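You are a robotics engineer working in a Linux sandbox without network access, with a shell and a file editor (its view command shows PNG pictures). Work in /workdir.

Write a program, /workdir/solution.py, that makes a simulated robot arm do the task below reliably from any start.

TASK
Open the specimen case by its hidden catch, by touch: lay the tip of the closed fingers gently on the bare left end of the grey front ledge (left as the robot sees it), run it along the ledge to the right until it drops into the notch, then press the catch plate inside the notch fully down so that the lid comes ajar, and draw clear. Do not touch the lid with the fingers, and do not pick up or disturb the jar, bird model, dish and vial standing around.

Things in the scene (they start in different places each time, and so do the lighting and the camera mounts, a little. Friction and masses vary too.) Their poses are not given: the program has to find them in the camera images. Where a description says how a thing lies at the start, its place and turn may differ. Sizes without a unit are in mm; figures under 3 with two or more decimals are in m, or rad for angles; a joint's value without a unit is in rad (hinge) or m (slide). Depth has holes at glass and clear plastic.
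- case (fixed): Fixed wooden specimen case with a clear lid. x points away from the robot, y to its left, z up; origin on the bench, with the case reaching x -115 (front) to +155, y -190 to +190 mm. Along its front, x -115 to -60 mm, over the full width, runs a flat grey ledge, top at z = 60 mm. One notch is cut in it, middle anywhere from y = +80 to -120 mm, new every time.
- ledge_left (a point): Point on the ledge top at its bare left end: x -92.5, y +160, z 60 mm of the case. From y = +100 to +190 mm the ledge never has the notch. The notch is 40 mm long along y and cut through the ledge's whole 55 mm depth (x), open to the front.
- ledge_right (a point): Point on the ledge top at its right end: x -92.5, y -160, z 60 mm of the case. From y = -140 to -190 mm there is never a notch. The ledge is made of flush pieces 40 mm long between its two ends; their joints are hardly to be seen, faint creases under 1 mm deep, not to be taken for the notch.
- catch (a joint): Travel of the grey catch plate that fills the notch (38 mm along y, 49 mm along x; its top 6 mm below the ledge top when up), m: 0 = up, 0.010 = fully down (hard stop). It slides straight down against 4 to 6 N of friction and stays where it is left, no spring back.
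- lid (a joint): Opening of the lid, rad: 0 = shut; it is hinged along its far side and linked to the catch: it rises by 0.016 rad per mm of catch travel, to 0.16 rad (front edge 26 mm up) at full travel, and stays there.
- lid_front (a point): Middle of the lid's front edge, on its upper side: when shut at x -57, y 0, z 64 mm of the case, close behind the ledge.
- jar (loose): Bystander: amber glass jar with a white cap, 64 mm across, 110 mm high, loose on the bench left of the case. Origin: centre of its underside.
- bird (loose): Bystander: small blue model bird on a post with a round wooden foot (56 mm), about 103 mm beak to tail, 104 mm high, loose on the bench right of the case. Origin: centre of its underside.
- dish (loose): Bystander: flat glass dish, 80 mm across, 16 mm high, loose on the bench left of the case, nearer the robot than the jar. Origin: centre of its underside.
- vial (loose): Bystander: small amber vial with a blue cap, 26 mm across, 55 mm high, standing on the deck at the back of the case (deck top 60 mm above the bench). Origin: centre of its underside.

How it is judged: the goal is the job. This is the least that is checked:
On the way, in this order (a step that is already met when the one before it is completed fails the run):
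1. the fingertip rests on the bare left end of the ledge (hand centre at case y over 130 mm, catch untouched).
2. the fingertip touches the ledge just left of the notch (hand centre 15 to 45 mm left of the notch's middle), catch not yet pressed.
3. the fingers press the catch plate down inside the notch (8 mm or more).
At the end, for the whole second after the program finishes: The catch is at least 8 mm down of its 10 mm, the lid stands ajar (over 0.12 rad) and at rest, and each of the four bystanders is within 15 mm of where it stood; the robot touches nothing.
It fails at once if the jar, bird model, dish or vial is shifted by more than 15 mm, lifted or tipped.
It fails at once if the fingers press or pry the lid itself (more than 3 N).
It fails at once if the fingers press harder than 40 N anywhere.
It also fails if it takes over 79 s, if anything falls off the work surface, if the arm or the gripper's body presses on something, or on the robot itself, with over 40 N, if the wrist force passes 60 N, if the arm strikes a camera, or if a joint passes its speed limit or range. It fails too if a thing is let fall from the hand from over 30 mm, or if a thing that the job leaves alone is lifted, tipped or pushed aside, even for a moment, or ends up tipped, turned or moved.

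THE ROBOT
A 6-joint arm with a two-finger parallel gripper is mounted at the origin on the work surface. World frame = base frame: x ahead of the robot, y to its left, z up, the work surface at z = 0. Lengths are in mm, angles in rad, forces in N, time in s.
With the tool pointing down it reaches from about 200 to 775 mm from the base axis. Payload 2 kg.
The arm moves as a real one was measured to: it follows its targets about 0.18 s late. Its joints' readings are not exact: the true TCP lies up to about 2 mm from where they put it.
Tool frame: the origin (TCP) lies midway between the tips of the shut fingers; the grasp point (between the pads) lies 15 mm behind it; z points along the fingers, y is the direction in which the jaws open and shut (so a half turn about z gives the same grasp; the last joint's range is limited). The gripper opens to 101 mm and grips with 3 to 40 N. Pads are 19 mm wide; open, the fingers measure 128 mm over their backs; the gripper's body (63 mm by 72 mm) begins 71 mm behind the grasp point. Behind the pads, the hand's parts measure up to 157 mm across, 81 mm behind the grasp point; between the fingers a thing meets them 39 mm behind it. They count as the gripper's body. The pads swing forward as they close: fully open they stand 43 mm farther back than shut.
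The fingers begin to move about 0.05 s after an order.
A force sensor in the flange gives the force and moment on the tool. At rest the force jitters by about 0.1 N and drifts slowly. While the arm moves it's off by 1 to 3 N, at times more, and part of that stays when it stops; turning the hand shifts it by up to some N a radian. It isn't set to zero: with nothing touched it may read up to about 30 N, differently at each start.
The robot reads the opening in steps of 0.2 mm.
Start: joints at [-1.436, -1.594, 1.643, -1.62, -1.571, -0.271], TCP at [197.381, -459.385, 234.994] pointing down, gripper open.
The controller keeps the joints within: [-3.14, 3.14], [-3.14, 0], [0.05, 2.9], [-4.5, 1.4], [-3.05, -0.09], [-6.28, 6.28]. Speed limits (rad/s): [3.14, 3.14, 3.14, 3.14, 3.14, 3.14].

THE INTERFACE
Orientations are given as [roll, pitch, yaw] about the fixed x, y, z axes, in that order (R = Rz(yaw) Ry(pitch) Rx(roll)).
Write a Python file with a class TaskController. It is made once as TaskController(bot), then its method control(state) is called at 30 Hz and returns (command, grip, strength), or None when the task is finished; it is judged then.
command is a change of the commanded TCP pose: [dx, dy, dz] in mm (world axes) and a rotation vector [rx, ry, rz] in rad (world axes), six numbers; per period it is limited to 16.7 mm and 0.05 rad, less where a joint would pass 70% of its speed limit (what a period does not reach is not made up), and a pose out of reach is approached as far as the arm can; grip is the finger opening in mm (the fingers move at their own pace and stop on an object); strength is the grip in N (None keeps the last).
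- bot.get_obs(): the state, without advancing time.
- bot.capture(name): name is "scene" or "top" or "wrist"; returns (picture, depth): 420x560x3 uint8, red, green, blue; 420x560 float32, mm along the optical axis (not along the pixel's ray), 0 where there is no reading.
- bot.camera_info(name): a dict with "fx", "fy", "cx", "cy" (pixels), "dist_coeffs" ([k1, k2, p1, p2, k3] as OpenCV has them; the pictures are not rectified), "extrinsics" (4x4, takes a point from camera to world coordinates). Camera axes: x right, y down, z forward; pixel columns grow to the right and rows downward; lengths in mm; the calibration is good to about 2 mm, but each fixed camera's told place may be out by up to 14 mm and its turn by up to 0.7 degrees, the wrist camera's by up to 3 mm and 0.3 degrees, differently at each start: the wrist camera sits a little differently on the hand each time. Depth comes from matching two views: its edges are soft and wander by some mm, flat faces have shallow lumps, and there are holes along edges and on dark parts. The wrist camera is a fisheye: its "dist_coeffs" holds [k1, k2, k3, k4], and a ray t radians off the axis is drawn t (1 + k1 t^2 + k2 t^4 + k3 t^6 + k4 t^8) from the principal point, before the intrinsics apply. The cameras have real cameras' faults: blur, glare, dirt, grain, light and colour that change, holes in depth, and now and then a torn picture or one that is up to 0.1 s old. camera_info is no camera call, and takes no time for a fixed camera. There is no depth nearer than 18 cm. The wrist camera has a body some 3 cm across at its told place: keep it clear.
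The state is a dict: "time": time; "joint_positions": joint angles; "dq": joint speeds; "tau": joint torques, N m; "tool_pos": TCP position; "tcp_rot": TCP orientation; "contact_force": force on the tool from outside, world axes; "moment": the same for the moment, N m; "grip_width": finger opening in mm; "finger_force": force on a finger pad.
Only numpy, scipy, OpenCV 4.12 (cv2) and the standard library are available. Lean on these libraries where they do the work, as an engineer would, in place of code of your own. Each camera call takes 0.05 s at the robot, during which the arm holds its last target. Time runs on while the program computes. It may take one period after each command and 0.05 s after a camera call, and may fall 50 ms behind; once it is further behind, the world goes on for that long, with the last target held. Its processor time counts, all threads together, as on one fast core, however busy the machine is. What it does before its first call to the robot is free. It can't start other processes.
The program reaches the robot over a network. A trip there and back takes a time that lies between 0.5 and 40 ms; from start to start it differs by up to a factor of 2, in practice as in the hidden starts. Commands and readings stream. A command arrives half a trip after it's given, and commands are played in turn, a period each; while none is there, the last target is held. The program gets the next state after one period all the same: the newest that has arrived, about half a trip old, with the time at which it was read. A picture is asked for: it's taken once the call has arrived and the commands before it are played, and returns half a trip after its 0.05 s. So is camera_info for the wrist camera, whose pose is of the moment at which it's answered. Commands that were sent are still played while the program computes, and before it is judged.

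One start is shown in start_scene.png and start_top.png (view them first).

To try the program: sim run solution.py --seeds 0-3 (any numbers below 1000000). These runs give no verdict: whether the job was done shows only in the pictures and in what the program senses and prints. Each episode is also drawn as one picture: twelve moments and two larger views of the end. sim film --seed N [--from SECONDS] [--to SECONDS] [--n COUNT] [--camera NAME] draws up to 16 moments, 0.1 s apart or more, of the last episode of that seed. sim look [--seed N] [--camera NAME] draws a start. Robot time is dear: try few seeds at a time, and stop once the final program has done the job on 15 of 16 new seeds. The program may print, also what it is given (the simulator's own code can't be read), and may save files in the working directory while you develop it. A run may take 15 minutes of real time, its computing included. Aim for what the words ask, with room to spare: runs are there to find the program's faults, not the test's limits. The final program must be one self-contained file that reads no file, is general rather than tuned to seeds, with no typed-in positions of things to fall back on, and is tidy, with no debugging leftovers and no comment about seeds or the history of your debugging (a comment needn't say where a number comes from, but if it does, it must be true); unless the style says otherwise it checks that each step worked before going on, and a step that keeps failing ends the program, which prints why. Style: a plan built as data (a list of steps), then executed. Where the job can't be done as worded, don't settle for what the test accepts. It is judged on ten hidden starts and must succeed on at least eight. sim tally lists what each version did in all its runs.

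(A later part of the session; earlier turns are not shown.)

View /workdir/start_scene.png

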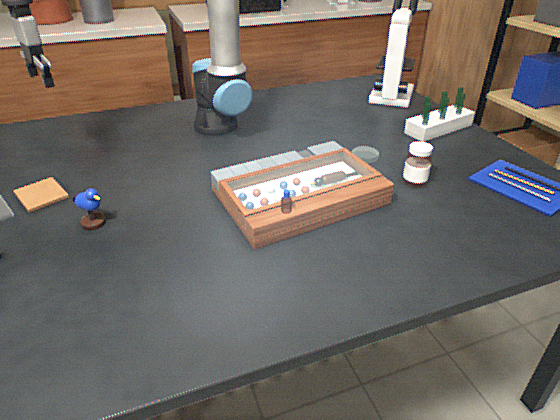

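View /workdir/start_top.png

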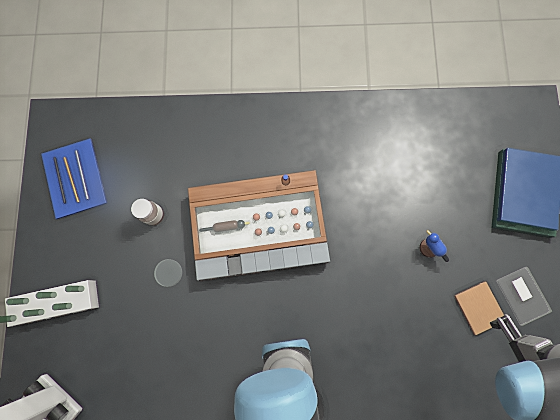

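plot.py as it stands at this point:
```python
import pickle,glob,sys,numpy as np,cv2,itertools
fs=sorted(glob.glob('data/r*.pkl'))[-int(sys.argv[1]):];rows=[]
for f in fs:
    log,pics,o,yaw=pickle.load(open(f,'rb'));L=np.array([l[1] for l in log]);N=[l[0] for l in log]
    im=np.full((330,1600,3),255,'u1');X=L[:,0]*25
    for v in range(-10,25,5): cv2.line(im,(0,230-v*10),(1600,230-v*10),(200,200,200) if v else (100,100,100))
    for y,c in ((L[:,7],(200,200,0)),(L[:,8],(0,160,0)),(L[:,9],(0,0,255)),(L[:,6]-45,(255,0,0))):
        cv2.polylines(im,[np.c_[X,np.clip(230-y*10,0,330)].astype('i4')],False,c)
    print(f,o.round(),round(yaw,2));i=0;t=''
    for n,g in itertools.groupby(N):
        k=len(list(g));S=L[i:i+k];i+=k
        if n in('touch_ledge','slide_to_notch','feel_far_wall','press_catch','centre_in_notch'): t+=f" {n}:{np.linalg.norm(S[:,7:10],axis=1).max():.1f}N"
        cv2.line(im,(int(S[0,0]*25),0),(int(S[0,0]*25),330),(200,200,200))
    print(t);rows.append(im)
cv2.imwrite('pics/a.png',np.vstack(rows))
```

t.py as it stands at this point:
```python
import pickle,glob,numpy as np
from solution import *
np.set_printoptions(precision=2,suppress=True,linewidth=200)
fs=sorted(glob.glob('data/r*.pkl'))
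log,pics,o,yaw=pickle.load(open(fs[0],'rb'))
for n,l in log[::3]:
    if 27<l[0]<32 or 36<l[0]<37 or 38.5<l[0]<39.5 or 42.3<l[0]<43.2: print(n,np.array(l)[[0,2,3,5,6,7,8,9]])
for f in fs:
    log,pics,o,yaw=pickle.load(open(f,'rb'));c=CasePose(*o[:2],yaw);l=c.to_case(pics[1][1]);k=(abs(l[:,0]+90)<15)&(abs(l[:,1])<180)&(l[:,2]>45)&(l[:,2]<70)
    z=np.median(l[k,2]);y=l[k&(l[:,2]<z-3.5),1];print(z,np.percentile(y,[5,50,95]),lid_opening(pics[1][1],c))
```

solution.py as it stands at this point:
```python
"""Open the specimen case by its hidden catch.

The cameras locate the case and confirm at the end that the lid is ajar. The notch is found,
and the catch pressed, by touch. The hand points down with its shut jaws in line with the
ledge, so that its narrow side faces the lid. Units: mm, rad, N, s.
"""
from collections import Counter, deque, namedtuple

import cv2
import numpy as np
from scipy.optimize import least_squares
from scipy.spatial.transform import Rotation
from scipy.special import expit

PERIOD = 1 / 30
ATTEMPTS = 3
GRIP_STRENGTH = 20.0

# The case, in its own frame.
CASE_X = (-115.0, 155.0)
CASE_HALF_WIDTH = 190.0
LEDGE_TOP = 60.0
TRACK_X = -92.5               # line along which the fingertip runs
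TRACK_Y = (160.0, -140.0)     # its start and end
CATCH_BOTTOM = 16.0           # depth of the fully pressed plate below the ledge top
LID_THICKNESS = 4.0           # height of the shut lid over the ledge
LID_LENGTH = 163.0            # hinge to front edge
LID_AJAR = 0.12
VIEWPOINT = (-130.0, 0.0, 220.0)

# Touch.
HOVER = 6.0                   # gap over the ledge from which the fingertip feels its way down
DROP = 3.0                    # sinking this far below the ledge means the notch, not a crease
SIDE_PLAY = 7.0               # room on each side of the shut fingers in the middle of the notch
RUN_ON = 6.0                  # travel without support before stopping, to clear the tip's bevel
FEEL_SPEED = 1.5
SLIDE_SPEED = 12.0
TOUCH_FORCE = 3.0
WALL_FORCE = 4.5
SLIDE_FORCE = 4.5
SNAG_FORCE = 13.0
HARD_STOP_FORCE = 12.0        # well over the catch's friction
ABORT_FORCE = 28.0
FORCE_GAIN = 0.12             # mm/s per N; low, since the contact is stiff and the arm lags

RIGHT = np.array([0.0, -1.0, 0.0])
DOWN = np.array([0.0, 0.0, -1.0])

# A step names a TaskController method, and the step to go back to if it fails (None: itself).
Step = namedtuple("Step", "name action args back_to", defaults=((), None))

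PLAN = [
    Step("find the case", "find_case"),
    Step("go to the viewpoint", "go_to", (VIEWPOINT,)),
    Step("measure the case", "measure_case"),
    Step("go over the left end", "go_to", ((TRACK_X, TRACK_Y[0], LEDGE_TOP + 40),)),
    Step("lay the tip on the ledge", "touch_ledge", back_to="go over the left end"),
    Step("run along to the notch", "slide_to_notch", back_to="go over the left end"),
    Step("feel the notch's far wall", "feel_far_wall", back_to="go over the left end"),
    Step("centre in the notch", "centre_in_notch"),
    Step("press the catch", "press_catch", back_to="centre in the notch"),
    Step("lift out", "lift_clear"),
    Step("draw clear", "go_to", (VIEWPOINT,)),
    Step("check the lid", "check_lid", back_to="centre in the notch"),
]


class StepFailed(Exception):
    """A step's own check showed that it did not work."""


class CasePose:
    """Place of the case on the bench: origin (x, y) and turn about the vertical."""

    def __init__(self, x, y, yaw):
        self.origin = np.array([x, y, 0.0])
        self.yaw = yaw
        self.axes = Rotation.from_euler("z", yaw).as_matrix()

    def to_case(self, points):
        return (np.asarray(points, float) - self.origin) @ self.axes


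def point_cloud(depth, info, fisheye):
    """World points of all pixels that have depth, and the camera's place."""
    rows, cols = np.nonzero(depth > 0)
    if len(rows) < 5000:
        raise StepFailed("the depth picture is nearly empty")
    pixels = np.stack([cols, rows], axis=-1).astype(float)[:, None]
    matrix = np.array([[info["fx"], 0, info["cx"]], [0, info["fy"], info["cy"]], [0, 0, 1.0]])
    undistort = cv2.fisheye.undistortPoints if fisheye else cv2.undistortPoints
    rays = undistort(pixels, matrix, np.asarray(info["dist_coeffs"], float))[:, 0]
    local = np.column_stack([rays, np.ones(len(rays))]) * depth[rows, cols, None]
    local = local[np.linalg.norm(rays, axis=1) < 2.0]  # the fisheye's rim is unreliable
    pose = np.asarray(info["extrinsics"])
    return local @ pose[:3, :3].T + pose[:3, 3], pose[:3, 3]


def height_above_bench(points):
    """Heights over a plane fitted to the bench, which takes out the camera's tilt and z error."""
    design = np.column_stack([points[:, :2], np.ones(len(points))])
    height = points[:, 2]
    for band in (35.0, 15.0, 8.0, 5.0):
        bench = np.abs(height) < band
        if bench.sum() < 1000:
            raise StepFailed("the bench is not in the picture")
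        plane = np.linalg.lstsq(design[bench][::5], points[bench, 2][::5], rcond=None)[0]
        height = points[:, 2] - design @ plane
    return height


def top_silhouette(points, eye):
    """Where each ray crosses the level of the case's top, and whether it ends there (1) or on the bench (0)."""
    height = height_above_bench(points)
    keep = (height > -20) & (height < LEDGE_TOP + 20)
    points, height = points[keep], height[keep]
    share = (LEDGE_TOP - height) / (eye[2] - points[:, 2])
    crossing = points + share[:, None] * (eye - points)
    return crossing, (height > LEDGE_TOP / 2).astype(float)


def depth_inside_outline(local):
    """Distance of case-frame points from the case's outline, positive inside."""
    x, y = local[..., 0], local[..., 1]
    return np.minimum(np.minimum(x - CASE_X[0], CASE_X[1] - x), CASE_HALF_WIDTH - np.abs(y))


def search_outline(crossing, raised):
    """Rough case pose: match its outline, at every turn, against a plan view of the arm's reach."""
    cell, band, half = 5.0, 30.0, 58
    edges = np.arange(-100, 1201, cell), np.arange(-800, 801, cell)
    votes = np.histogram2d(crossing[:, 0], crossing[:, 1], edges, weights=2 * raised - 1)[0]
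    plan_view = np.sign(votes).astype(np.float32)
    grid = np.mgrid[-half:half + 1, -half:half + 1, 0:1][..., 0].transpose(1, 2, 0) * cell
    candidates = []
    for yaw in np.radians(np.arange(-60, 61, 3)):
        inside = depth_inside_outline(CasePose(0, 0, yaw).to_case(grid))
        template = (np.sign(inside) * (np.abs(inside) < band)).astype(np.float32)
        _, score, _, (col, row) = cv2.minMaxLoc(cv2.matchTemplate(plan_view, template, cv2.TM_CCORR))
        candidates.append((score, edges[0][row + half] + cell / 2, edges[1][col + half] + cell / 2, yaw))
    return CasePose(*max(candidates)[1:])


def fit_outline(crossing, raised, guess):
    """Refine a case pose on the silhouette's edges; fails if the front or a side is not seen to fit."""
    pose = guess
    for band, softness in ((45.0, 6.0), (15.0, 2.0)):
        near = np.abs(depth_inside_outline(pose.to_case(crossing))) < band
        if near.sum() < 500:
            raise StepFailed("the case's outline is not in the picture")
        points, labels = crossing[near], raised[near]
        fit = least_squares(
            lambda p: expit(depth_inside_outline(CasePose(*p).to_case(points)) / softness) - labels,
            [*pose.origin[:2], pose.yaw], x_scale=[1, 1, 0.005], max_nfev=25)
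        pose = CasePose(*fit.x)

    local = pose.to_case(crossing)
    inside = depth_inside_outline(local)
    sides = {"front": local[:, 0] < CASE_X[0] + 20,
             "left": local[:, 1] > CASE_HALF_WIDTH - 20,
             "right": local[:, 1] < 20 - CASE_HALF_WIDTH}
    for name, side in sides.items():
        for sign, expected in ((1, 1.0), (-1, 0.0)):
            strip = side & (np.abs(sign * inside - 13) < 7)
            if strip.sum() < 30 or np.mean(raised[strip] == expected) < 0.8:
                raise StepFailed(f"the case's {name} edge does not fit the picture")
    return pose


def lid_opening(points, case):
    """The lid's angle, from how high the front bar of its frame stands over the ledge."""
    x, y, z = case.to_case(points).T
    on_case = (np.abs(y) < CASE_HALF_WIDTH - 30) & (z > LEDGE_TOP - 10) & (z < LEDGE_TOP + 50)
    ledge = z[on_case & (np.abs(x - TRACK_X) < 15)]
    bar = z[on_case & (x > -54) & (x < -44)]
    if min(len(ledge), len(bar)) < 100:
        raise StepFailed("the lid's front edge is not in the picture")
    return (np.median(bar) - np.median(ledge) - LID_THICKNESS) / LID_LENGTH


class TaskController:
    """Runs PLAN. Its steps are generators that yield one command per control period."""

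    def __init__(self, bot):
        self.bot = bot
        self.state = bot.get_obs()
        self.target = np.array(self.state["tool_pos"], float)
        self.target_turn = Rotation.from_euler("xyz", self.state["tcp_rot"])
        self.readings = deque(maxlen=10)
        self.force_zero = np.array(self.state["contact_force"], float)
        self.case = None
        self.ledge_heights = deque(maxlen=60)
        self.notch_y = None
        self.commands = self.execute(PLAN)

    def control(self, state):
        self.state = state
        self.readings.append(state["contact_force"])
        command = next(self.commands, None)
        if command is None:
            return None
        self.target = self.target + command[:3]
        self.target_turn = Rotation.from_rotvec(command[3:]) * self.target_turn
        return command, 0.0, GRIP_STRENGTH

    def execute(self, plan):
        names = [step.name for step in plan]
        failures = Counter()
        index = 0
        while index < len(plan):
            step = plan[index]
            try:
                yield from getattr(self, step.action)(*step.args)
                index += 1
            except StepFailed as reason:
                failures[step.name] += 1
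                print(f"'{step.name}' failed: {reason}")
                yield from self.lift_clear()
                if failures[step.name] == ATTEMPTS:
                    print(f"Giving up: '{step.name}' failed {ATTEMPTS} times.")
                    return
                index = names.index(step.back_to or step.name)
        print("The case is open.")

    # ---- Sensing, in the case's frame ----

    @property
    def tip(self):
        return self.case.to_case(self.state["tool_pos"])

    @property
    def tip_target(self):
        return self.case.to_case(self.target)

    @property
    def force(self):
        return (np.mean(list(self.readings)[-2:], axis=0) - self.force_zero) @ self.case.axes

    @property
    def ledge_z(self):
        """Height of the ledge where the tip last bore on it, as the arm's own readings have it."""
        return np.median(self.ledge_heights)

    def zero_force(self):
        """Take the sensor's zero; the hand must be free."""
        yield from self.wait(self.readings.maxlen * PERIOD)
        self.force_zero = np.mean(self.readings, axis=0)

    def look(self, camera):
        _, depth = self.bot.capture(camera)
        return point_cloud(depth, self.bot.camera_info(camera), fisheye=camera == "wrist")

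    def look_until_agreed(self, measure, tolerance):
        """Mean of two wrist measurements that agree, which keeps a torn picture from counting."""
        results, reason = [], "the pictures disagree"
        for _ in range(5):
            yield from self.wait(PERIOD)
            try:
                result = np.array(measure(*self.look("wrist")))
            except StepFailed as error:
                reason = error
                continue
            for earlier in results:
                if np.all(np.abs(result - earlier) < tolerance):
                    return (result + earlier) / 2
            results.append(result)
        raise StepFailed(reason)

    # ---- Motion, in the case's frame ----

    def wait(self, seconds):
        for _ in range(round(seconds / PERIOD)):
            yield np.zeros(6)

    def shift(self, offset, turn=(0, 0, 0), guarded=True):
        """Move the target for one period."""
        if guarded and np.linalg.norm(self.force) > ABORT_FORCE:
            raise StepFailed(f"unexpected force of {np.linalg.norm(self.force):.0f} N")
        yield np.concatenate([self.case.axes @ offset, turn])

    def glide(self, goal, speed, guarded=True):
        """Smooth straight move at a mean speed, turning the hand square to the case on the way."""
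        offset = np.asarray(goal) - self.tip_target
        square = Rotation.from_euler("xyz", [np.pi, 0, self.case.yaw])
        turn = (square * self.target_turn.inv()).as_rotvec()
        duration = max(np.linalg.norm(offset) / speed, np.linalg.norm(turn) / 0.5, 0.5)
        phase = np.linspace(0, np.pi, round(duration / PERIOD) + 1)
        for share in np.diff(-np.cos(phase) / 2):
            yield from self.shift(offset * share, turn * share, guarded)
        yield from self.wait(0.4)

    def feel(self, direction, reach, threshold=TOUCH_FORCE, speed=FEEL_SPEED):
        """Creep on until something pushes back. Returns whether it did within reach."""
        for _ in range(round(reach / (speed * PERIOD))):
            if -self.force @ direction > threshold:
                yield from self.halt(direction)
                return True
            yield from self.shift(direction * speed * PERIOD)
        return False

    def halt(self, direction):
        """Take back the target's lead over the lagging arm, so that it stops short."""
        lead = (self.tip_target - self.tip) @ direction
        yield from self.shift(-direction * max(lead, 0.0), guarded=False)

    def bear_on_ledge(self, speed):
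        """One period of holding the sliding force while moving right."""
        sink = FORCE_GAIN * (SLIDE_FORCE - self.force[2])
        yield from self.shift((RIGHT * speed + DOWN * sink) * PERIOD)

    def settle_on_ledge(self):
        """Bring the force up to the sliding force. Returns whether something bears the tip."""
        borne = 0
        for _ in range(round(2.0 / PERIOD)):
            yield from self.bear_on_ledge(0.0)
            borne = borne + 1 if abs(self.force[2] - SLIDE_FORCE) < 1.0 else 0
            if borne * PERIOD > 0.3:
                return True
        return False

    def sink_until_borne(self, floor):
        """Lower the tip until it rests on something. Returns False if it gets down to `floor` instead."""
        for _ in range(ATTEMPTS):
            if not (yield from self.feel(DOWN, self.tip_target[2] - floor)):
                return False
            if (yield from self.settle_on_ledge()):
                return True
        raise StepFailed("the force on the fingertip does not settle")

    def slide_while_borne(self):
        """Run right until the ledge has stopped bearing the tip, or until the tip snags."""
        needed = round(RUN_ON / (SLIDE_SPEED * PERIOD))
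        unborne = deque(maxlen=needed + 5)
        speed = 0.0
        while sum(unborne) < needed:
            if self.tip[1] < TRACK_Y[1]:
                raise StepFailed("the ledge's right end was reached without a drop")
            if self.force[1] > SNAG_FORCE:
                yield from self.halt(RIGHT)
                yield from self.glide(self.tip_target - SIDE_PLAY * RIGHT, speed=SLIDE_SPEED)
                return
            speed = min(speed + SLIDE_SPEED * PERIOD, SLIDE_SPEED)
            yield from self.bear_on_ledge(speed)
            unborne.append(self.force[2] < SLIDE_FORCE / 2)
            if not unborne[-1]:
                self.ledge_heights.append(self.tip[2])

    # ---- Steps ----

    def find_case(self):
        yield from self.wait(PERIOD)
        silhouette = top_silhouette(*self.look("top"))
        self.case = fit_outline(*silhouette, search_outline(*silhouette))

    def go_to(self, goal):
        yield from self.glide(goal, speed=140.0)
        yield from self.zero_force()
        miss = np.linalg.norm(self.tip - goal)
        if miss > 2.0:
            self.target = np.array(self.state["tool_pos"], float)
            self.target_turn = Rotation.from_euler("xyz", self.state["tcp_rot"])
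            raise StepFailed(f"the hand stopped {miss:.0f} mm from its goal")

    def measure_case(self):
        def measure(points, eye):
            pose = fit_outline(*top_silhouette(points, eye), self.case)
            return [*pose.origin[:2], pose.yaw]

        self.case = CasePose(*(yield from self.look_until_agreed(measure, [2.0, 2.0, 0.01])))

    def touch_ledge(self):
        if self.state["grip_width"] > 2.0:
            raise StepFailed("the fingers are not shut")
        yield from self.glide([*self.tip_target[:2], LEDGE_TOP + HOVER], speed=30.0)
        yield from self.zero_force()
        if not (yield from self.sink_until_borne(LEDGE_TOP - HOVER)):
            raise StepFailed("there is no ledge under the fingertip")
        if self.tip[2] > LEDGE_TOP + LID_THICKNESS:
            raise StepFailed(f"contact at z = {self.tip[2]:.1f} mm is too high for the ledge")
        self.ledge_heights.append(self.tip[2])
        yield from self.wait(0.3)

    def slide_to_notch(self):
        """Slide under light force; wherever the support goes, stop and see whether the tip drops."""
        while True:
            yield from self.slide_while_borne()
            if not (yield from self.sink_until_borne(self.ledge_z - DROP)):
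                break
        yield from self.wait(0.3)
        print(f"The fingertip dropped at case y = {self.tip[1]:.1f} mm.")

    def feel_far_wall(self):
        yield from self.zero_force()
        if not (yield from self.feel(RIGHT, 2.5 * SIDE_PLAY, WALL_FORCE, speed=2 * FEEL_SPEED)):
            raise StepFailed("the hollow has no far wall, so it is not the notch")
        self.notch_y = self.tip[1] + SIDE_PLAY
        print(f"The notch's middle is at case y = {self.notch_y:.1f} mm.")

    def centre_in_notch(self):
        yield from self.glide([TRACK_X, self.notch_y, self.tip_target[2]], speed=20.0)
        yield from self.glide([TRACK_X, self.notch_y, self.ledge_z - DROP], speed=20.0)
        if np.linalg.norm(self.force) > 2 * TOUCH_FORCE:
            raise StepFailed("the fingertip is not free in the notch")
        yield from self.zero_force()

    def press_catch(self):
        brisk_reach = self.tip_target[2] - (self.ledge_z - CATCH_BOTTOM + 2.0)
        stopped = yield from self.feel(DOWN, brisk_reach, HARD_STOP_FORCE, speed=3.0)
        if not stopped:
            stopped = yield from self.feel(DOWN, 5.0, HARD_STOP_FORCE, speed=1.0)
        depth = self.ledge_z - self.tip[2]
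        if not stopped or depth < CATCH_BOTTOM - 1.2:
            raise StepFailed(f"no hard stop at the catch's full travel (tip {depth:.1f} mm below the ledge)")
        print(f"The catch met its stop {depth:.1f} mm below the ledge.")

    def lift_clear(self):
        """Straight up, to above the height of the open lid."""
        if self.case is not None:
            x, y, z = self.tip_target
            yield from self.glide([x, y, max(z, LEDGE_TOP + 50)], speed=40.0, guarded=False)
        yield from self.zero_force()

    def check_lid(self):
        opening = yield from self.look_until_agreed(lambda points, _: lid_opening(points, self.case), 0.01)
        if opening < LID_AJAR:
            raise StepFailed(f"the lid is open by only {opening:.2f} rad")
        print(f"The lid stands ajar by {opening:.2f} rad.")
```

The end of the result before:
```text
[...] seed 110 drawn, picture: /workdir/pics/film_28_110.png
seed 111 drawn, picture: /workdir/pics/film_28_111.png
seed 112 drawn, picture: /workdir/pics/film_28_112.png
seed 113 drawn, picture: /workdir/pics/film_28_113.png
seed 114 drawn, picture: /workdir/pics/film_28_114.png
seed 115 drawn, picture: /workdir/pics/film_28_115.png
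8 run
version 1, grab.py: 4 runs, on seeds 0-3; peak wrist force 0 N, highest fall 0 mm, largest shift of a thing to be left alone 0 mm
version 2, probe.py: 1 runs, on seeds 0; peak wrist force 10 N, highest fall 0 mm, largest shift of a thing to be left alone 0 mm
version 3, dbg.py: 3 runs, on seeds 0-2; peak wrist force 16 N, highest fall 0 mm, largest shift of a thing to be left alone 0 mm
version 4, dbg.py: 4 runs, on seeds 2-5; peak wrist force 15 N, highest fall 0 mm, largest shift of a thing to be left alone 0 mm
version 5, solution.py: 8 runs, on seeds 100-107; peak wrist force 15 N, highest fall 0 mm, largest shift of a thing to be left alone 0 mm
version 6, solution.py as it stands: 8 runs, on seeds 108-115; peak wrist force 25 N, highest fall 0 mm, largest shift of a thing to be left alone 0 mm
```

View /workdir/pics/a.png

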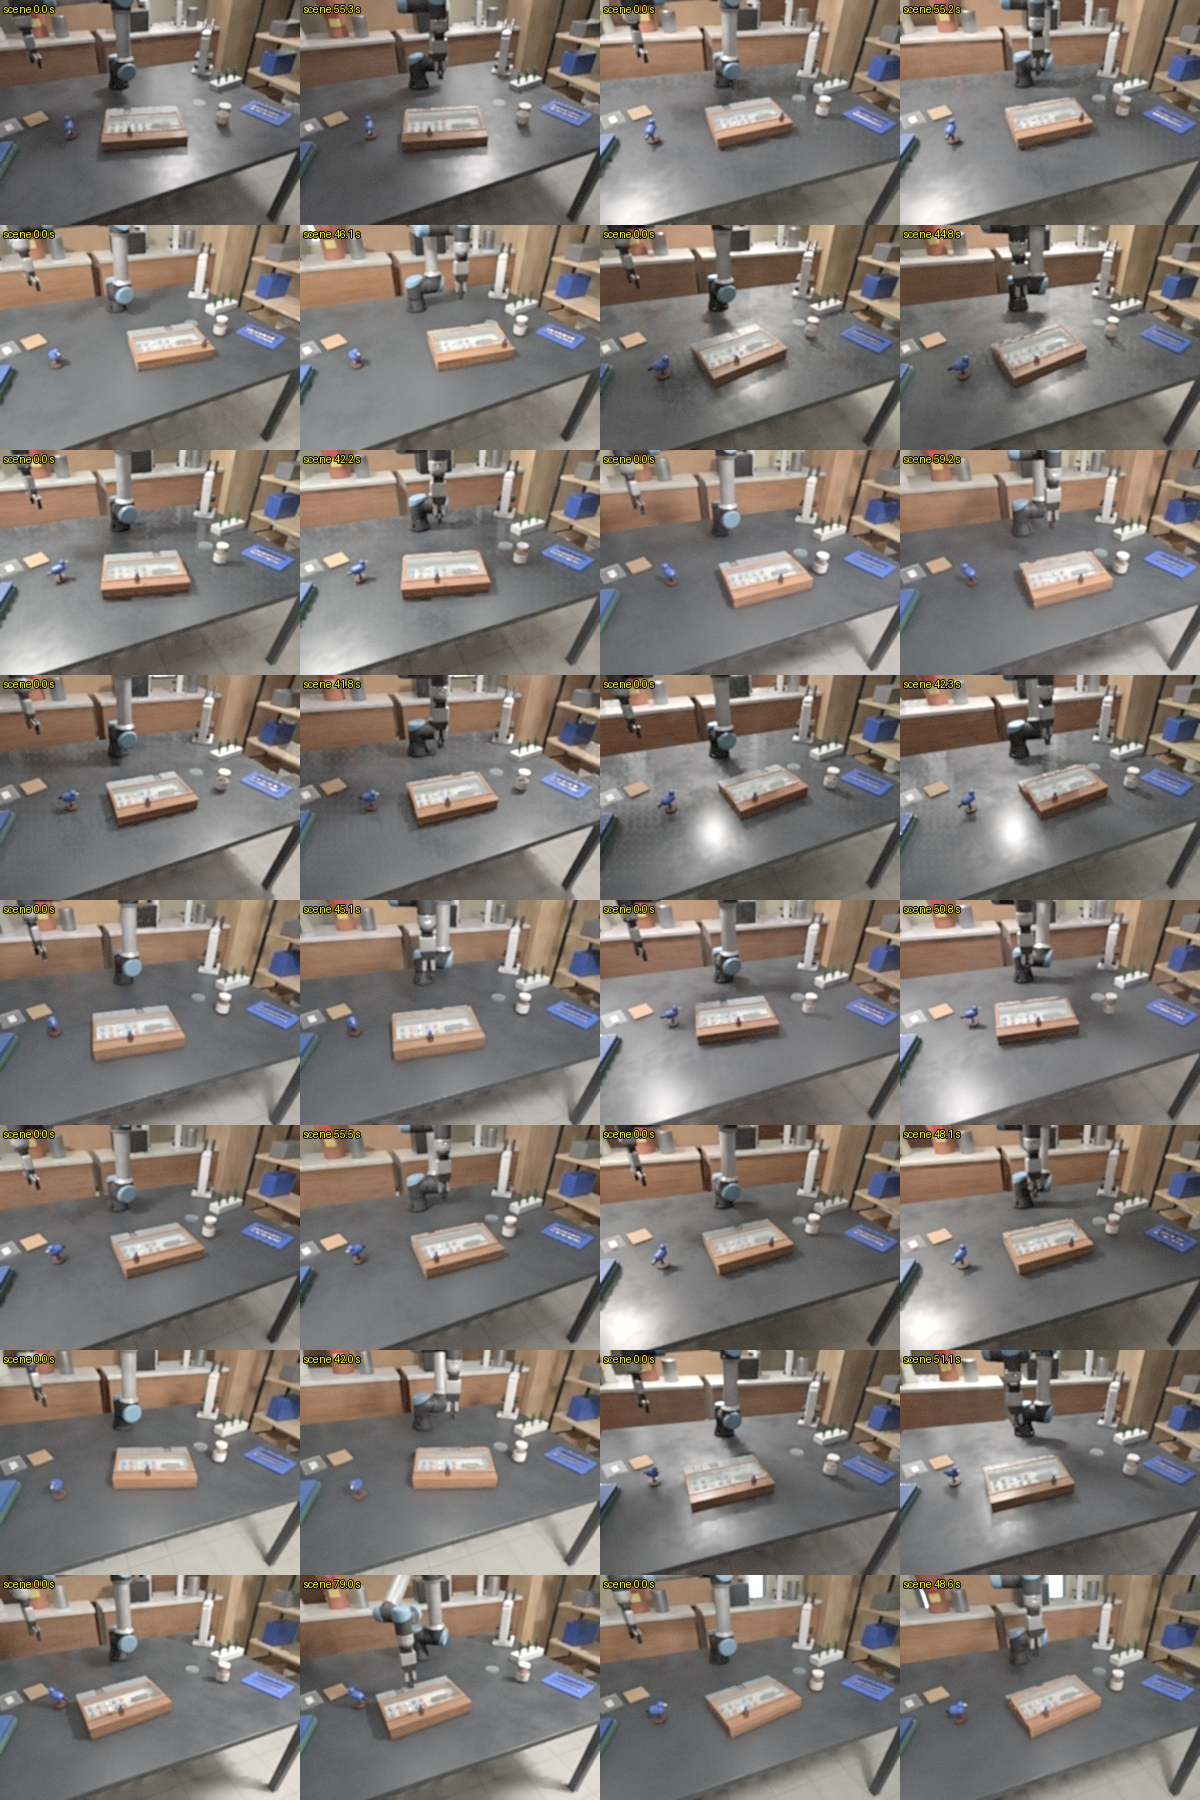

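```bash
cd /workdir; sed -i "s/        r=super().control(st)/        r=super().control(st) if st['time']<STOP else None/" dbg.txt; (cat solution.py dbg.txt; echo STOP=45) > dbg.py; sim run dbg.py --seeds 114; python3 plot.py 1; python3 - <<'E'
import pickle,glob,numpy as np
np.set_printoptions(precision=2,suppress=True,linewidth=200)
log,pics,o,yaw=pickle.load(open(sorted(glob.glob('data/r*.pkl'))[-1],'rb'))
for n,l in log[::5]:
    if 12<l[0]<40: print(n,np.array(l)[[0,2,3,5,6,7,8,9]])
E
```

View /workdir/pics/a.png

```text
seed 114: ran (46.32 s, 0.33 s of it while the program computed)
  peaks (forces smoothed over 0.04 s; joint_speed as a share of its limit): {'wrist_N': 22.29, 'joint_speed': 0.15}
seed 114 drawn, picture: /workdir/pics/film_29_114.png
1 run
data/r1799223569479991815.pkl [ 558. -121.    0.] 0.13
 touch_ledge:6.3N slide_to_notch:21.9N
touch_ledge [ 12.07 160.    60.15 160.    60.48   0.66  -0.5    0.55]
touch_ledge [ 12.24 160.    59.9  160.    60.23   0.77  -0.02   0.33]
touch_ledge [ 12.41 160.    59.65 160.    59.98   0.65   0.08   0.55]
touch_ledge [ 12.57 160.    59.4  159.99  59.77  -0.48   0.18   2.59]
touch_ledge [ 12.74 160.    59.77 159.99  59.77  -1.69   0.54   4.54]
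touch_ledge [ 12.91 160.    59.73 159.99  59.8   -0.3    0.18   1.71]
touch_ledge [ 13.07 160.    59.68 159.99  59.79  -0.33   0.17   1.84]
touch_ledge [ 13.24 160.    59.64 159.99  59.78  -0.73   0.32   2.84]
touch_ledge [ 13.41 160.    59.61 159.99  59.77  -1.16   0.56   3.86]
touch_ledge [ 13.57 160.    59.61 159.99  59.76  -1.44   0.5    4.32]
touch_ledge [ 13.74 160.    59.61 159.99  59.76  -1.44   0.75   4.82]
touch_ledge [ 13.91 160.    59.61 159.99  59.76  -1.56   0.64   4.6 ]
slide_to_notch [ 14.07 159.87  59.61 159.98  59.76  -1.61   0.52   4.65]
slide_to_notch [ 14.24 159.4   59.62 159.9   59.76  -1.59   1.07   4.74]
slide_to_notch [ 14.41 158.6   59.63 159.77  59.76  -1.83   2.95   5.74]
slide_to_notch [ 14.57 157.47  59.67 159.35  59.77  -1.56   3.98   4.76]
slide_to_notch [ 14.74 156.    59.64 158.05  59.77   0.25   2.77   2.68]
slide_to_notch [ 14.91 154.2   59.6  156.71  59.78   0.36   3.26   3.06]
slide_to_notch [ 15.07 152.2   59.59 155.07  59.77   0.32   3.64   4.42]
slide_to_notch [ 15.24 150.2   59.58 153.16  59.77   0.56   2.9    3.98]
slide_to_notch [ 15.41 148.2   59.57 151.19  59.76   0.13   3.72   3.96]
slide_to_notch [ 15.57 146.2   59.55 149.21  59.76   0.24   3.78   3.91]
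slide_to_notch [ 15.74 144.2   59.54 147.24  59.76   0.17   3.73   3.8 ]
slide_to_notch [ 15.91 142.2   59.53 145.26  59.76   0.15   4.59   4.47]
slide_to_notch [ 16.07 140.2   59.54 143.27  59.76   0.18   4.49   5.31]
slide_to_notch [ 16.24 138.2   59.55 141.26  59.76   0.39   4.83   4.62]
slide_to_notch [ 16.41 136.2   59.56 139.24  59.76  -0.15   4.92   4.78]
slide_to_notch [ 16.57 134.2   59.56 137.23  59.76  -0.15   5.08   4.4 ]
slide_to_notch [ 16.74 132.2   59.55 135.24  59.76  -0.33   4.59   4.14]
slide_to_notch [ 16.91 130.2   59.55 133.26  59.76   0.63   4.94   4.87]
slide_to_notch [ 17.07 128.2   59.55 131.26  59.76   0.04   5.16   5.04]
slide_to_notch [ 17.24 126.2   59.56 129.25  59.76  -0.1    4.76   5.08]
slide_to_notch [ 17.41 124.2   59.57 127.24  59.76   0.05   4.82   4.89]
slide_to_notch [ 17.57 122.2   59.57 125.23  59.76   0.67   4.25   4.02]
slide_to_notch [ 17.74 120.2   59.56 123.23  59.76   0.09   4.22   4.1 ]
slide_to_notch [ 17.91 118.2   59.55 121.25  59.76  -0.47   4.79   4.4 ]
slide_to_notch [ 18.07 116.2   59.55 119.26  59.76  -0.21   4.52   4.76]
slide_to_notch [ 18.24 114.2   59.56 117.26  59.76  -0.21   4.98   5.09]
slide_to_notch [ 18.41 112.2   59.56 115.25  59.76   0.26   4.31   4.59]
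slide_to_notch [ 18.57 110.2   59.57 113.24  59.76   0.01   4.92   4.74]
slide_to_notch [ 18.74 108.2   59.57 111.23  59.76  -0.06   4.37   4.88]
slide_to_notch [ 18.91 106.2   59.58 109.22  59.76   0.23   4.59   4.64]
slide_to_notch [ 19.07 104.2   59.59 107.21  59.76   0.07   4.29   5.08]
slide_to_notch [ 19.24 102.2   59.59 105.2   59.76  -0.1    3.89   4.35]
slide_to_notch [ 19.41 100.2   59.59 103.19  59.76   0.3    3.84   4.54]
slide_to_notch [ 19.57  98.2   59.59 101.19  59.76   0.06   3.65   4.14]
slide_to_notch [19.74 96.2  59.57 99.19 59.76 -0.06  3.64  3.41]
slide_to_notch [19.91 94.2  59.55 97.16 59.74 -0.43  3.38  3.29]
slide_to_notch [20.07 92.2  59.54 95.24 59.74  0.24  4.34  4.12]
slide_to_notch [20.24 90.2  59.54 93.22 59.75  0.02  4.43  4.78]
slide_to_notch [20.41 88.2  59.55 91.2  59.75  0.94  4.    5.04]
slide_to_notch [20.57 86.2  59.55 89.15 59.75  0.04  3.45  4.08]
slide_to_notch [20.74 84.2  59.54 87.17 59.74  0.37  4.18  4.63]
slide_to_notch [20.91 82.2  59.55 85.26 59.75  0.39  5.21  5.37]
slide_to_notch [21.07 80.2  59.57 83.28 59.76  0.43  5.09  4.83]
slide_to_notch [21.24 78.2  59.58 81.25 59.76  0.09  4.55  4.66]
slide_to_notch [21.41 76.2  59.58 79.24 59.76  0.36  4.91  4.9 ]
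slide_to_notch [21.57 74.2  59.59 77.23 59.76 -0.02  4.85  5.02]
slide_to_notch [21.74 72.2  59.59 75.22 59.77  0.61  4.72  4.55]
slide_to_notch [21.91 70.2  59.59 73.21 59.76 -0.53  4.43  4.31]
slide_to_notch [22.07 68.2  59.59 71.22 59.77  0.69  4.29  4.94]
slide_to_notch [22.24 66.2  59.59 69.21 59.76  0.66  4.06  4.49]
slide_to_notch [22.41 64.2  59.59 67.21 59.76  0.75  4.49  4.5 ]
slide_to_notch [22.57 62.2  59.59 65.21 59.76  0.    4.41  4.6 ]
slide_to_notch [22.74 60.2  59.6  63.21 59.76  0.51  4.94  5.37]
slide_to_notch [22.91 58.2  59.61 61.19 59.77  0.53  4.16  4.43]
slide_to_notch [23.07 56.2  59.62 59.22 59.76  0.52  4.68  4.22]
slide_to_notch [23.24 54.2  59.59 57.11 59.75  0.53  1.81  3.12]
slide_to_notch [23.41 52.2  59.59 55.27 59.75 -0.5   5.23  5.13]
slide_to_notch [23.57 50.2  59.58 53.26 59.76  0.3   4.16  4.32]
slide_to_notch [23.74 48.2  59.58 51.24 59.76  0.31  4.86  4.55]
slide_to_notch [23.91 46.2  59.57 49.09 59.75  0.48  3.36  3.88]
slide_to_notch [24.07 44.2  59.57 47.14 59.75 -0.37  4.61  5.04]
slide_to_notch [24.24 42.2  59.59 45.23 59.76  0.06  5.35  6.39]
slide_to_notch [24.41 40.2  59.64 43.21 59.76 -0.21  6.69  6.84]
slide_to_notch [24.57 38.2  59.65 41.17 59.77  0.23  5.34  3.16]
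slide_to_notch [24.74 36.2  59.59 39.16 59.77  0.59  1.5   1.59]
slide_to_notch [24.91 34.2  59.56 37.24 59.77  0.08  2.58  3.68]
slide_to_notch [25.07 32.2  59.54 35.33 59.75  0.24  2.02  3.55]
slide_to_notch [25.24 30.2  59.52 33.39 59.75  1.18  3.37  3.29]
slide_to_notch [25.41 28.2  59.53 31.44 59.74 -0.13  7.    6.51]
slide_to_notch [25.57 26.2  59.57 29.37 59.75  0.01  8.03  6.44]
slide_to_notch [25.74 24.2  59.59 27.3  59.75  0.69  5.51  3.99]
slide_to_notch [25.91 22.2  59.55 25.28 59.76  0.77  1.98  2.61]
slide_to_notch [26.07 20.2  59.52 23.38 59.75  0.52  5.41  3.95]
slide_to_notch [26.24 18.2  59.58 21.37 59.75 -0.62  8.69  8.58]
slide_to_notch [26.41 16.2  59.64 19.24 59.75 -0.11  7.05  7.24]
slide_to_notch [26.57 14.2  59.65 17.07 59.76  0.12  2.87  3.33]
slide_to_notch [26.74 12.2  59.63 15.17 59.76 -0.04  4.25  4.24]
slide_to_notch [26.91 10.2  59.61 13.18 59.77  0.35  3.3   3.42]
slide_to_notch [27.07  8.2  59.59 11.23 59.76  0.43  3.72  2.58]
slide_to_notch [27.24  6.2  59.55  9.07 59.75  0.85  2.5   2.62]
slide_to_notch [27.41  4.2  59.56  7.18 59.74 -0.19  5.47  6.68]
slide_to_notch [27.57  2.2  59.61  5.25 59.75 -0.33  7.63  7.3 ]
slide_to_notch [27.74  0.2  59.64  3.22 59.76  1.1   5.56  3.74]
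slide_to_notch [27.91 -1.8  59.58  1.18 59.76  1.16  1.25  1.55]
slide_to_notch [28.07 -3.8  59.54 -0.72 59.76  0.71  1.7   2.58]
slide_to_notch [28.24 -5.8  59.56 -2.34 59.73 -1.89 10.21  9.96]
slide_to_notch [28.41 -2.15 59.59 -4.3  59.76 -0.05  0.98  2.05]
slide_to_notch [28.57  0.28 59.59 -3.   59.76  0.58 -1.66  1.59]
slide_to_notch [28.74  3.13 59.59 -0.71 59.77  0.32 -1.96  1.36]
slide_to_notch [28.91  4.38 59.59  1.98 59.76  0.44 -1.94  1.16]
slide_to_notch [29.07  4.38 59.59  3.63 59.76 -0.12 -1.5   1.44]
slide_to_notch [29.24  4.38 59.59  4.03 59.76 -0.06 -1.49  1.79]
slide_to_notch [29.41  4.38 59.44  4.1  59.76 -0.13 -1.66  1.75]
slide_to_notch [29.57  4.38 59.74  4.09 59.73 -0.97 -1.42  4.07]
slide_to_notch [29.74  4.38 59.7   4.15 59.77 -0.17 -1.42  1.33]
slide_to_notch [29.91  4.38 59.63  4.25 59.78  0.1  -0.88  0.75]
slide_to_notch [30.07  4.38 59.57  4.24 59.77 -0.2  -0.84  1.5 ]
slide_to_notch [30.24  4.38 59.52  4.23 59.75 -0.76 -0.63  2.77]
slide_to_notch [30.41  4.38 59.5   4.22 59.75 -1.06 -0.57  3.71]
slide_to_notch [30.57  4.38 59.49  4.22 59.74 -1.17 -0.27  4.29]
slide_to_notch [30.74  4.3  59.49  4.22 59.73 -1.4  -0.33  4.45]
slide_to_notch [30.91  3.9  59.49  4.15 59.73 -1.55 -0.12  4.6 ]
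slide_to_notch [31.07  3.17 59.51  4.01 59.73 -2.34  1.62  6.01]
slide_to_notch [31.24  2.1  59.57  3.75 59.74 -3.41  5.17  8.89]
slide_to_notch [31.41  0.7  59.7   3.4  59.74 -4.48 11.05 12.54]
slide_to_notch [31.57  3.7  59.74  1.68 59.79 -0.65 -0.48  0.46]
slide_to_notch [31.74  6.12 59.74  3.09 59.79  0.32 -0.68  0.95]
slide_to_notch [31.91  8.98 59.74  5.34 59.79  0.21 -0.81  0.28]
slide_to_notch [32.08 10.23 59.74  8.02 59.79  0.16 -0.12  0.05]
slide_to_notch [32.24 10.23 59.74  9.68 59.78  0.04 -0.58  0.34]
slide_to_notch [32.41 10.23 59.74 10.08 59.79  0.1  -0.64  0.71]
slide_to_notch [32.58 10.23 59.59 10.15 59.79  0.23 -0.59  0.75]
slide_to_notch [32.74 10.23 59.34 10.13 59.74 -0.64 -0.2   2.9 ]
slide_to_notch [32.91 10.23 59.74 10.13 59.74 -1.2  -0.03  3.88]
slide_to_notch [33.08 10.23 59.68 10.15 59.78 -0.01 -0.46  1.21]
slide_to_notch [33.24 10.23 59.62 10.14 59.77 -0.08 -0.27  1.49]
slide_to_notch [33.41 10.23 59.57 10.13 59.75 -0.48 -0.19  2.55]
slide_to_notch [33.58 10.23 59.54 10.12 59.74 -1.12  0.05  3.6 ]
slide_to_notch [33.74 10.23 59.53 10.13 59.73 -1.24  0.14  4.09]
slide_to_notch [33.91 10.19 59.53 10.12 59.73 -1.41  0.19  4.36]
slide_to_notch [34.08  9.86 59.53 10.08 59.73 -1.63  0.5   4.53]
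slide_to_notch [34.24  9.19 59.54  9.97 59.73 -1.98  1.96  5.91]
slide_to_notch [34.41  8.19 59.6   9.75 59.73 -2.5   5.26  8.32]
slide_to_notch [34.58  6.86 59.71  9.4  59.73 -3.58 10.18 11.84]
slide_to_notch [34.74  5.19 59.72  7.39 59.78 -0.13  1.51  2.38]
slide_to_notch [34.91  3.23 59.66  5.83 59.77 -0.14  1.97  1.88]
slide_to_notch [35.08  1.23 59.62  4.08 59.77 -0.68  3.49  3.05]
slide_to_notch [35.24 -0.77 59.6   2.18 59.77 -0.26  2.76  3.33]
slide_to_notch [35.41 -2.77 59.61  0.22 59.76 -0.1   3.81  5.12]
slide_to_notch [35.58 -4.77 59.63 -1.8  59.76 -0.34  4.29  5.81]
slide_to_notch [35.74 -6.77 59.65 -3.82 59.77 -0.32  5.8   5.52]
slide_to_notch [35.91 -8.77 59.66 -5.84 59.77  0.12  4.97  3.1 ]
slide_to_notch [ 36.08 -10.77  59.6   -7.83  59.77   0.07   1.86   1.52]
slide_to_notch [ 36.24 -12.77  59.55  -9.72  59.76   0.37   2.7    2.76]
slide_to_notch [ 36.41 -14.77  59.56 -11.61  59.75  -1.5    8.23   8.2 ]
slide_to_notch [ 36.58 -11.81  59.62 -13.57  59.78   0.44  -0.34   0.39]
slide_to_notch [ 36.74  -9.72  59.62 -12.73  59.76   0.71  -1.42   1.39]
slide_to_notch [ 36.91  -6.77  59.62 -10.6   59.77   0.37  -1.41   1.26]
slide_to_notch [37.08 -5.07 59.62 -7.89 59.77 -0.1  -1.08  0.87]
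slide_to_notch [37.24 -5.02 59.62 -5.93 59.77  0.79 -1.21  1.12]
slide_to_notch [37.41 -5.02 59.62 -5.37 59.77  0.57 -1.72  0.96]
slide_to_notch [37.58 -5.02 59.52 -5.27 59.77  0.59 -1.67  0.99]
slide_to_notch [37.74 -5.02 59.27 -5.28 59.74 -0.03 -1.44  2.53]
slide_to_notch [37.91 -5.02 59.72 -5.27 59.75 -0.4  -1.25  2.85]
slide_to_notch [38.08 -5.02 59.65 -5.18 59.79  0.42 -1.37  0.38]
slide_to_notch [38.24 -5.02 59.57 -5.18 59.77  0.22 -1.39  0.74]
slide_to_notch [38.41 -5.02 59.51 -5.19 59.76 -0.23 -1.12  2.04]
slide_to_notch [38.58 -5.02 59.47 -5.19 59.74 -0.71 -0.78  3.19]
slide_to_notch [38.74 -5.02 59.46 -5.19 59.73 -0.95 -0.59  3.85]
slide_to_notch [38.91 -5.02 59.45 -5.19 59.73 -1.39 -0.51  4.29]
slide_to_notch [39.08 -5.22 59.45 -5.21 59.73 -1.38 -0.41  4.52]
slide_to_notch [39.24 -5.75 59.46 -5.31 59.72 -1.64  0.3   5.42]
slide_to_notch [39.41 -6.62 59.5  -5.5  59.73 -2.59  2.97  7.56]
slide_to_notch [39.58 -7.82 59.6  -5.8  59.73 -3.31  7.5  10.62]
slide_to_notch [39.74 -6.19 59.73 -6.19 59.74 -4.47 13.5  14.41]
slide_to_notch [39.91 -4.94 59.73 -7.31 59.78  0.05 -0.7   0.7 ]
```

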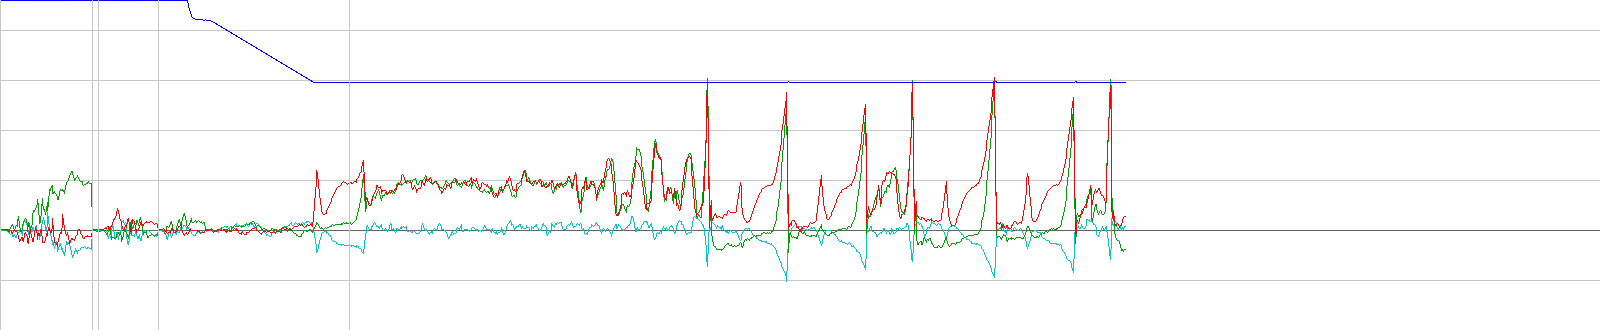

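```bash
cd /workdir; cat > comp.py <<'E'
import pickle,glob,numpy as np
from scipy.optimize import least_squares,nnls
from scipy.spatial.transform import Rotation as R
np.set_printoptions(precision=3,suppress=True,linewidth=200)
def fk(q,P,tl):
    d=[P[0],0,0,P[3],P[4],P[5]+tl];a=[0,-P[1],-P[2],0,0,0];al=[np.pi/2,0,0,np.pi/2,-np.pi/2,0]
    T=np.diag([-1.,-1,1,1]);ax=[]
    for i in range(6):
        ax.append((T[:3,2].copy(),T[:3,3].copy()));c,s,ca,sa=np.cos(q[i]),np.sin(q[i]),np.cos(al[i]),np.sin(al[i])
        T=T@np.array([[c,-s*ca,s*sa,a[i]*c],[s,c*ca,-c*sa,a[i]*s],[0,sa,ca,d[i]],[0,0,0,1]])
    return T,np.array([np.cross(z,T[:3,3]-o) for z,o in ax]).T
q0=np.array([-1.436304,-1.5939,1.6434,-1.6203,-1.5708,-0.2713])
P=[162.5,425,392.2,133.3,99.7,99.6]
T,_=fk(q0,P,0);print(T[:3,3]);tl=T[2,3]-235;print(tl)
def J(p,z=(0,0,-1)):
    f=lambda q:(lambda T:np.r_[T[:3,3]-p,300*(T[:3,2]-z)])(fk(np.r_[q,0],P,tl)[0])
    return fk(np.r_[least_squares(f,[-.2,-1.5,2,-2,-1.57]).x,0],P,tl)[1]
A=[];B=[]
for f in sorted(glob.glob('data/r*.pkl')):
    log,_,o,yaw=pickle.load(open(f,'rb'));Rz=R.from_euler('z',yaw).as_matrix()
    L=np.array([l for n,l in log if n=='slide_to_notch'])
    for i in range(60,len(L)-30,30):
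        S=L[i:i+30]
        if S[:,9].min()<2 or S[:,9].max()>8 or S[0,5]-S[-1,5]<11: continue
        m=S.mean(0);j=Rz.T@J(Rz@m[4:7]+o);F=m[7:10];t=j.T@F
        A+= [j[2]*t,j[0]*t];B+=[m[6]-m[3],m[4]-m[1]]
A=np.array(A)[:,:5];B=np.array(B);c,r=nnls(A,B);print(c*1e7,r/len(B)**.5,B.std(),len(B))
c=np.r_[c,0]
for o,yaw in (((558,-121),.13),((500,-150),.3),((600,-150),.3),((550,0),0),((500,160),-.3)):
  Rz=R.from_euler('z',yaw).as_matrix()
  for tilt in (0,10,15,20):
    out=[]
    for y in (160,60,0,-120):
        z=Rz@[0,np.sin(np.radians(tilt)),-np.cos(np.radians(tilt))]
        j=Rz.T@J(Rz@[-92.5,y,60]+np.r_[o,0],z);C=j@np.diag(c)@j.T;out.append((C@[0,1.15,1])[2])
    print(o,yaw,tilt,np.array(out))
E
python3 comp.py
```

```text
[ 196.673 -459.379  468.381]
233.38097025588843
[0.    1.433 2.624 0.    5.316] 0.027406920426855073 0.09405775310455768 226
(558, -121) 0.13 0 [0.049 0.037 0.033 0.032]
(558, -121) 0.13 10 [0.044 0.032 0.029 0.029]
(558, -121) 0.13 15 [0.042 0.03  0.027 0.028]
(558, -121) 0.13 20 [0.039 0.028 0.025 0.027]
(500, -150) 0.3 0 [0.018 0.012 0.012 0.019]
(500, -150) 0.3 10 [0.012 0.007 0.008 0.016]
(500, -150) 0.3 15 [0.008 0.005 0.006 0.015]
(500, -150) 0.3 20 [0.005 0.003 0.005 0.015]
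(600, -150) 0.3 0 [0.033 0.029 0.031 0.04 ]
(600, -150) 0.3 10 [0.028 0.026 0.028 0.038]
(600, -150) 0.3 15 [0.026 0.024 0.026 0.037]
(600, -150) 0.3 20 [0.024 0.023 0.025 0.037]
(550, 0) 0 0 [0.087 0.066 0.056 0.04 ]
(550, 0) 0 10 [0.086 0.063 0.052 0.036]
(550, 0) 0 15 [0.085 0.061 0.05  0.034]
(550, 0) 0 20 [0.083 0.059 0.047 0.032]
(500, 160) -0.3 0 [0.148 0.124 0.11  0.081]
(500, 160) -0.3 10 [0.156 0.129 0.113 0.079]
(500, 160) -0.3 15 [0.159 0.131 0.113 0.076]
(500, 160) -0.3 20 [0.16  0.131 0.112 0.072]
```

```bash
cd /workdir; python3 - <<'E'
s=open('solution.py').read()
def rep(a,b):
    global s
    assert s.count(a)==1,a
    s=s.replace(a,b)
rep('SNAG_FORCE = 13.0\n','')
rep('''FORCE_GAIN = 0.12             # mm/s per N; low, since the contact is stiff and the arm lags
''','''FORCE_GAIN = (0.02, 0.12)     # least and most, mm/s per N; low, as the contact is stiff and the arm lags
FORCE_BANDWIDTH = 1.3         # of the force loop while sliding, 1/s
''')
rep('''speed):
        """One period of holding the sliding force while moving right."""
        sink = FORCE_GAIN * (''','''speed, gain):
        """One period of holding the sliding force while moving right."""
        sink = gain * (''')
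rep('self.bear_on_ledge(0.0)','self.bear_on_ledge(0.0, max(FORCE_GAIN))')
rep('''        """Run right until the ledge has stopped bearing the tip, or until the tip snags."""
''','''        """Run right until the ledge has stopped bearing the tip.

        Friction wedges the tip down when it runs away from the robot's base, which stiffens the
        contact severalfold. The gain therefore follows how far the arm gives under the load.
        """
''')
rep('''            if self.force[1] > SNAG_FORCE:
                yield from self.halt(RIGHT)
                yield from self.glide(self.tip_target - SIDE_PLAY * RIGHT, speed=SLIDE_SPEED)
                return
''','')
rep('''            yield from self.bear_on_ledge(speed)
''','''            give = self.tip[2] - self.tip_target[2]
            yield from self.bear_on_ledge(speed, np.clip(FORCE_BANDWIDTH * give / SLIDE_FORCE, *FORCE_GAIN))
''')
rep('''        while True:
            yield from self.slide_while_borne()
            if not (yield from self.sink_until_borne(self.ledge_z - DROP)):
                break
        yield from self.wait(0.3)
        print(f"The fingertip dropped at case y = {self.tip[1]:.1f} mm.")
''','''        for _ in range(MAX_STOPS):
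            yield from self.slide_while_borne()
            if not (yield from self.sink_until_borne(self.ledge_z - DROP)):
                yield from self.wait(0.3)
                print(f"The fingertip dropped at case y = {self.tip[1]:.1f} mm.")
                return
        raise StepFailed("the fingertip keeps losing the ledge without dropping")
''')
rep('ATTEMPTS = 3\n','ATTEMPTS = 3\nMAX_STOPS = 6                 # places along the ledge at which one slide may try for the notch\n')
open('solution.py','w').write(s)
E
(cat solution.py; cat <<'E'

PLAN[:]=PLAN[:1]
_f=TaskController.find_case
def f(s):
    yield from _f(s)
    c=s.case;p=c.axes@[-92.5,30,0]+c.origin
    print('POSE',c.origin[:2].round(),round(c.yaw,2),'out',round(float(c.axes@RIGHT@p/np.linalg.norm(p)),2))
TaskController.find_case=f
E
) > survey.py; sim run survey.py --seeds 300-329 | grep -E 'seed [0-9]+: |POSE|failed' | cut -c1-60 | paste - -
```

```text
seed 300: ran (1.54 s, 0.14 s of it while the program comput	    POSE [569. -25.] -0.15 out -0.19
seed 301: ran (1.54 s, 0.14 s of it while the program comput	    POSE [540.  42.] 0.26 out 0.16
seed 302: ran (1.55 s, 0.15 s of it while the program comput	    POSE [536. -45.] 0.04 out 0.08
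seed 303: ran (1.56 s, 0.16 s of it while the program comput	    POSE [561. -25.] -0.15 out -0.19
seed 304: ran (1.56 s, 0.16 s of it while the program comput	    POSE [497. 112.] 0.08 out -0.24
seed 305: ran (1.55 s, 0.15 s of it while the program comput	    POSE [521. -29.] 0.03 out 0.04
seed 306: ran (1.55 s, 0.15 s of it while the program comput	    POSE [612.  44.] 0.22 out 0.11
seed 307: ran (1.56 s, 0.16 s of it while the program comput	    POSE [572. -37.] 0.24 out 0.29
seed 308: ran (1.56 s, 0.16 s of it while the program comput	    POSE [536. -81.] -0.0 out 0.11
seed 309: ran (1.57 s, 0.17 s of it while the program comput	    POSE [607. -49.] 0.07 out 0.11
seed 310: ran (1.56 s, 0.16 s of it while the program comput	    POSE [544.  54.] 0.11 out -0.05
seed 311: ran (1.56 s, 0.16 s of it while the program comput	    POSE [575.  86.] 0.13 out -0.09
seed 312: ran (1.55 s, 0.15 s of it while the program comput	    POSE [593.  45.] -0.29 out -0.46
seed 313: ran (1.54 s, 0.15 s of it while the program comput	    POSE [548.  89.] -0.06 out -0.32
seed 314: ran (1.57 s, 0.17 s of it while the program comput	    POSE [619. -45.] 0.04 out 0.08
seed 315: ran (1.53 s, 0.13 s of it while the program comput	    POSE [589.  22.] 0.13 out 0.05
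seed 316: ran (1.55 s, 0.15 s of it while the program comput	    POSE [557. -89.] 0.0 out 0.13
seed 317: ran (1.55 s, 0.15 s of it while the program comput	    POSE [587. -14.] 0.17 out 0.17
seed 318: ran (1.55 s, 0.15 s of it while the program comput	    POSE [565.  83.] -0.23 out -0.48
seed 319: ran (1.54 s, 0.14 s of it while the program comput	    POSE [585. 145.] -0.13 out -0.47
seed 320: ran (1.54 s, 0.14 s of it while the program comput	    POSE [519. 132.] 0.09 out -0.26
seed 321: ran (1.54 s, 0.14 s of it while the program comput	    POSE [507. 146.] 0.12 out -0.25
seed 322: ran (1.56 s, 0.17 s of it while the program comput	    POSE [590.  31.] -0.15 out -0.29
seed 323: ran (1.55 s, 0.15 s of it while the program comput	    POSE [614. -23.] 0.13 out 0.14
seed 324: ran (1.53 s, 0.13 s of it while the program comput	    POSE [570. -61.] -0.12 out -0.08
seed 325: ran (1.56 s, 0.16 s of it while the program comput	    POSE [512.  79.] 0.08 out -0.15
seed 326: ran (1.54 s, 0.14 s of it while the program comput	    POSE [583. -92.] 0.25 out 0.41
seed 327: ran (1.52 s, 0.13 s of it while the program comput	    POSE [ 500. -132.] -0.22 out -0.03
seed 328: ran (1.55 s, 0.15 s of it while the program comput	    POSE [565.  17.] 0.11 out 0.03
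seed 329: ran (1.56 s, 0.16 s of it while the program comput	    POSE [548.  39.] 0.29 out 0.2
```

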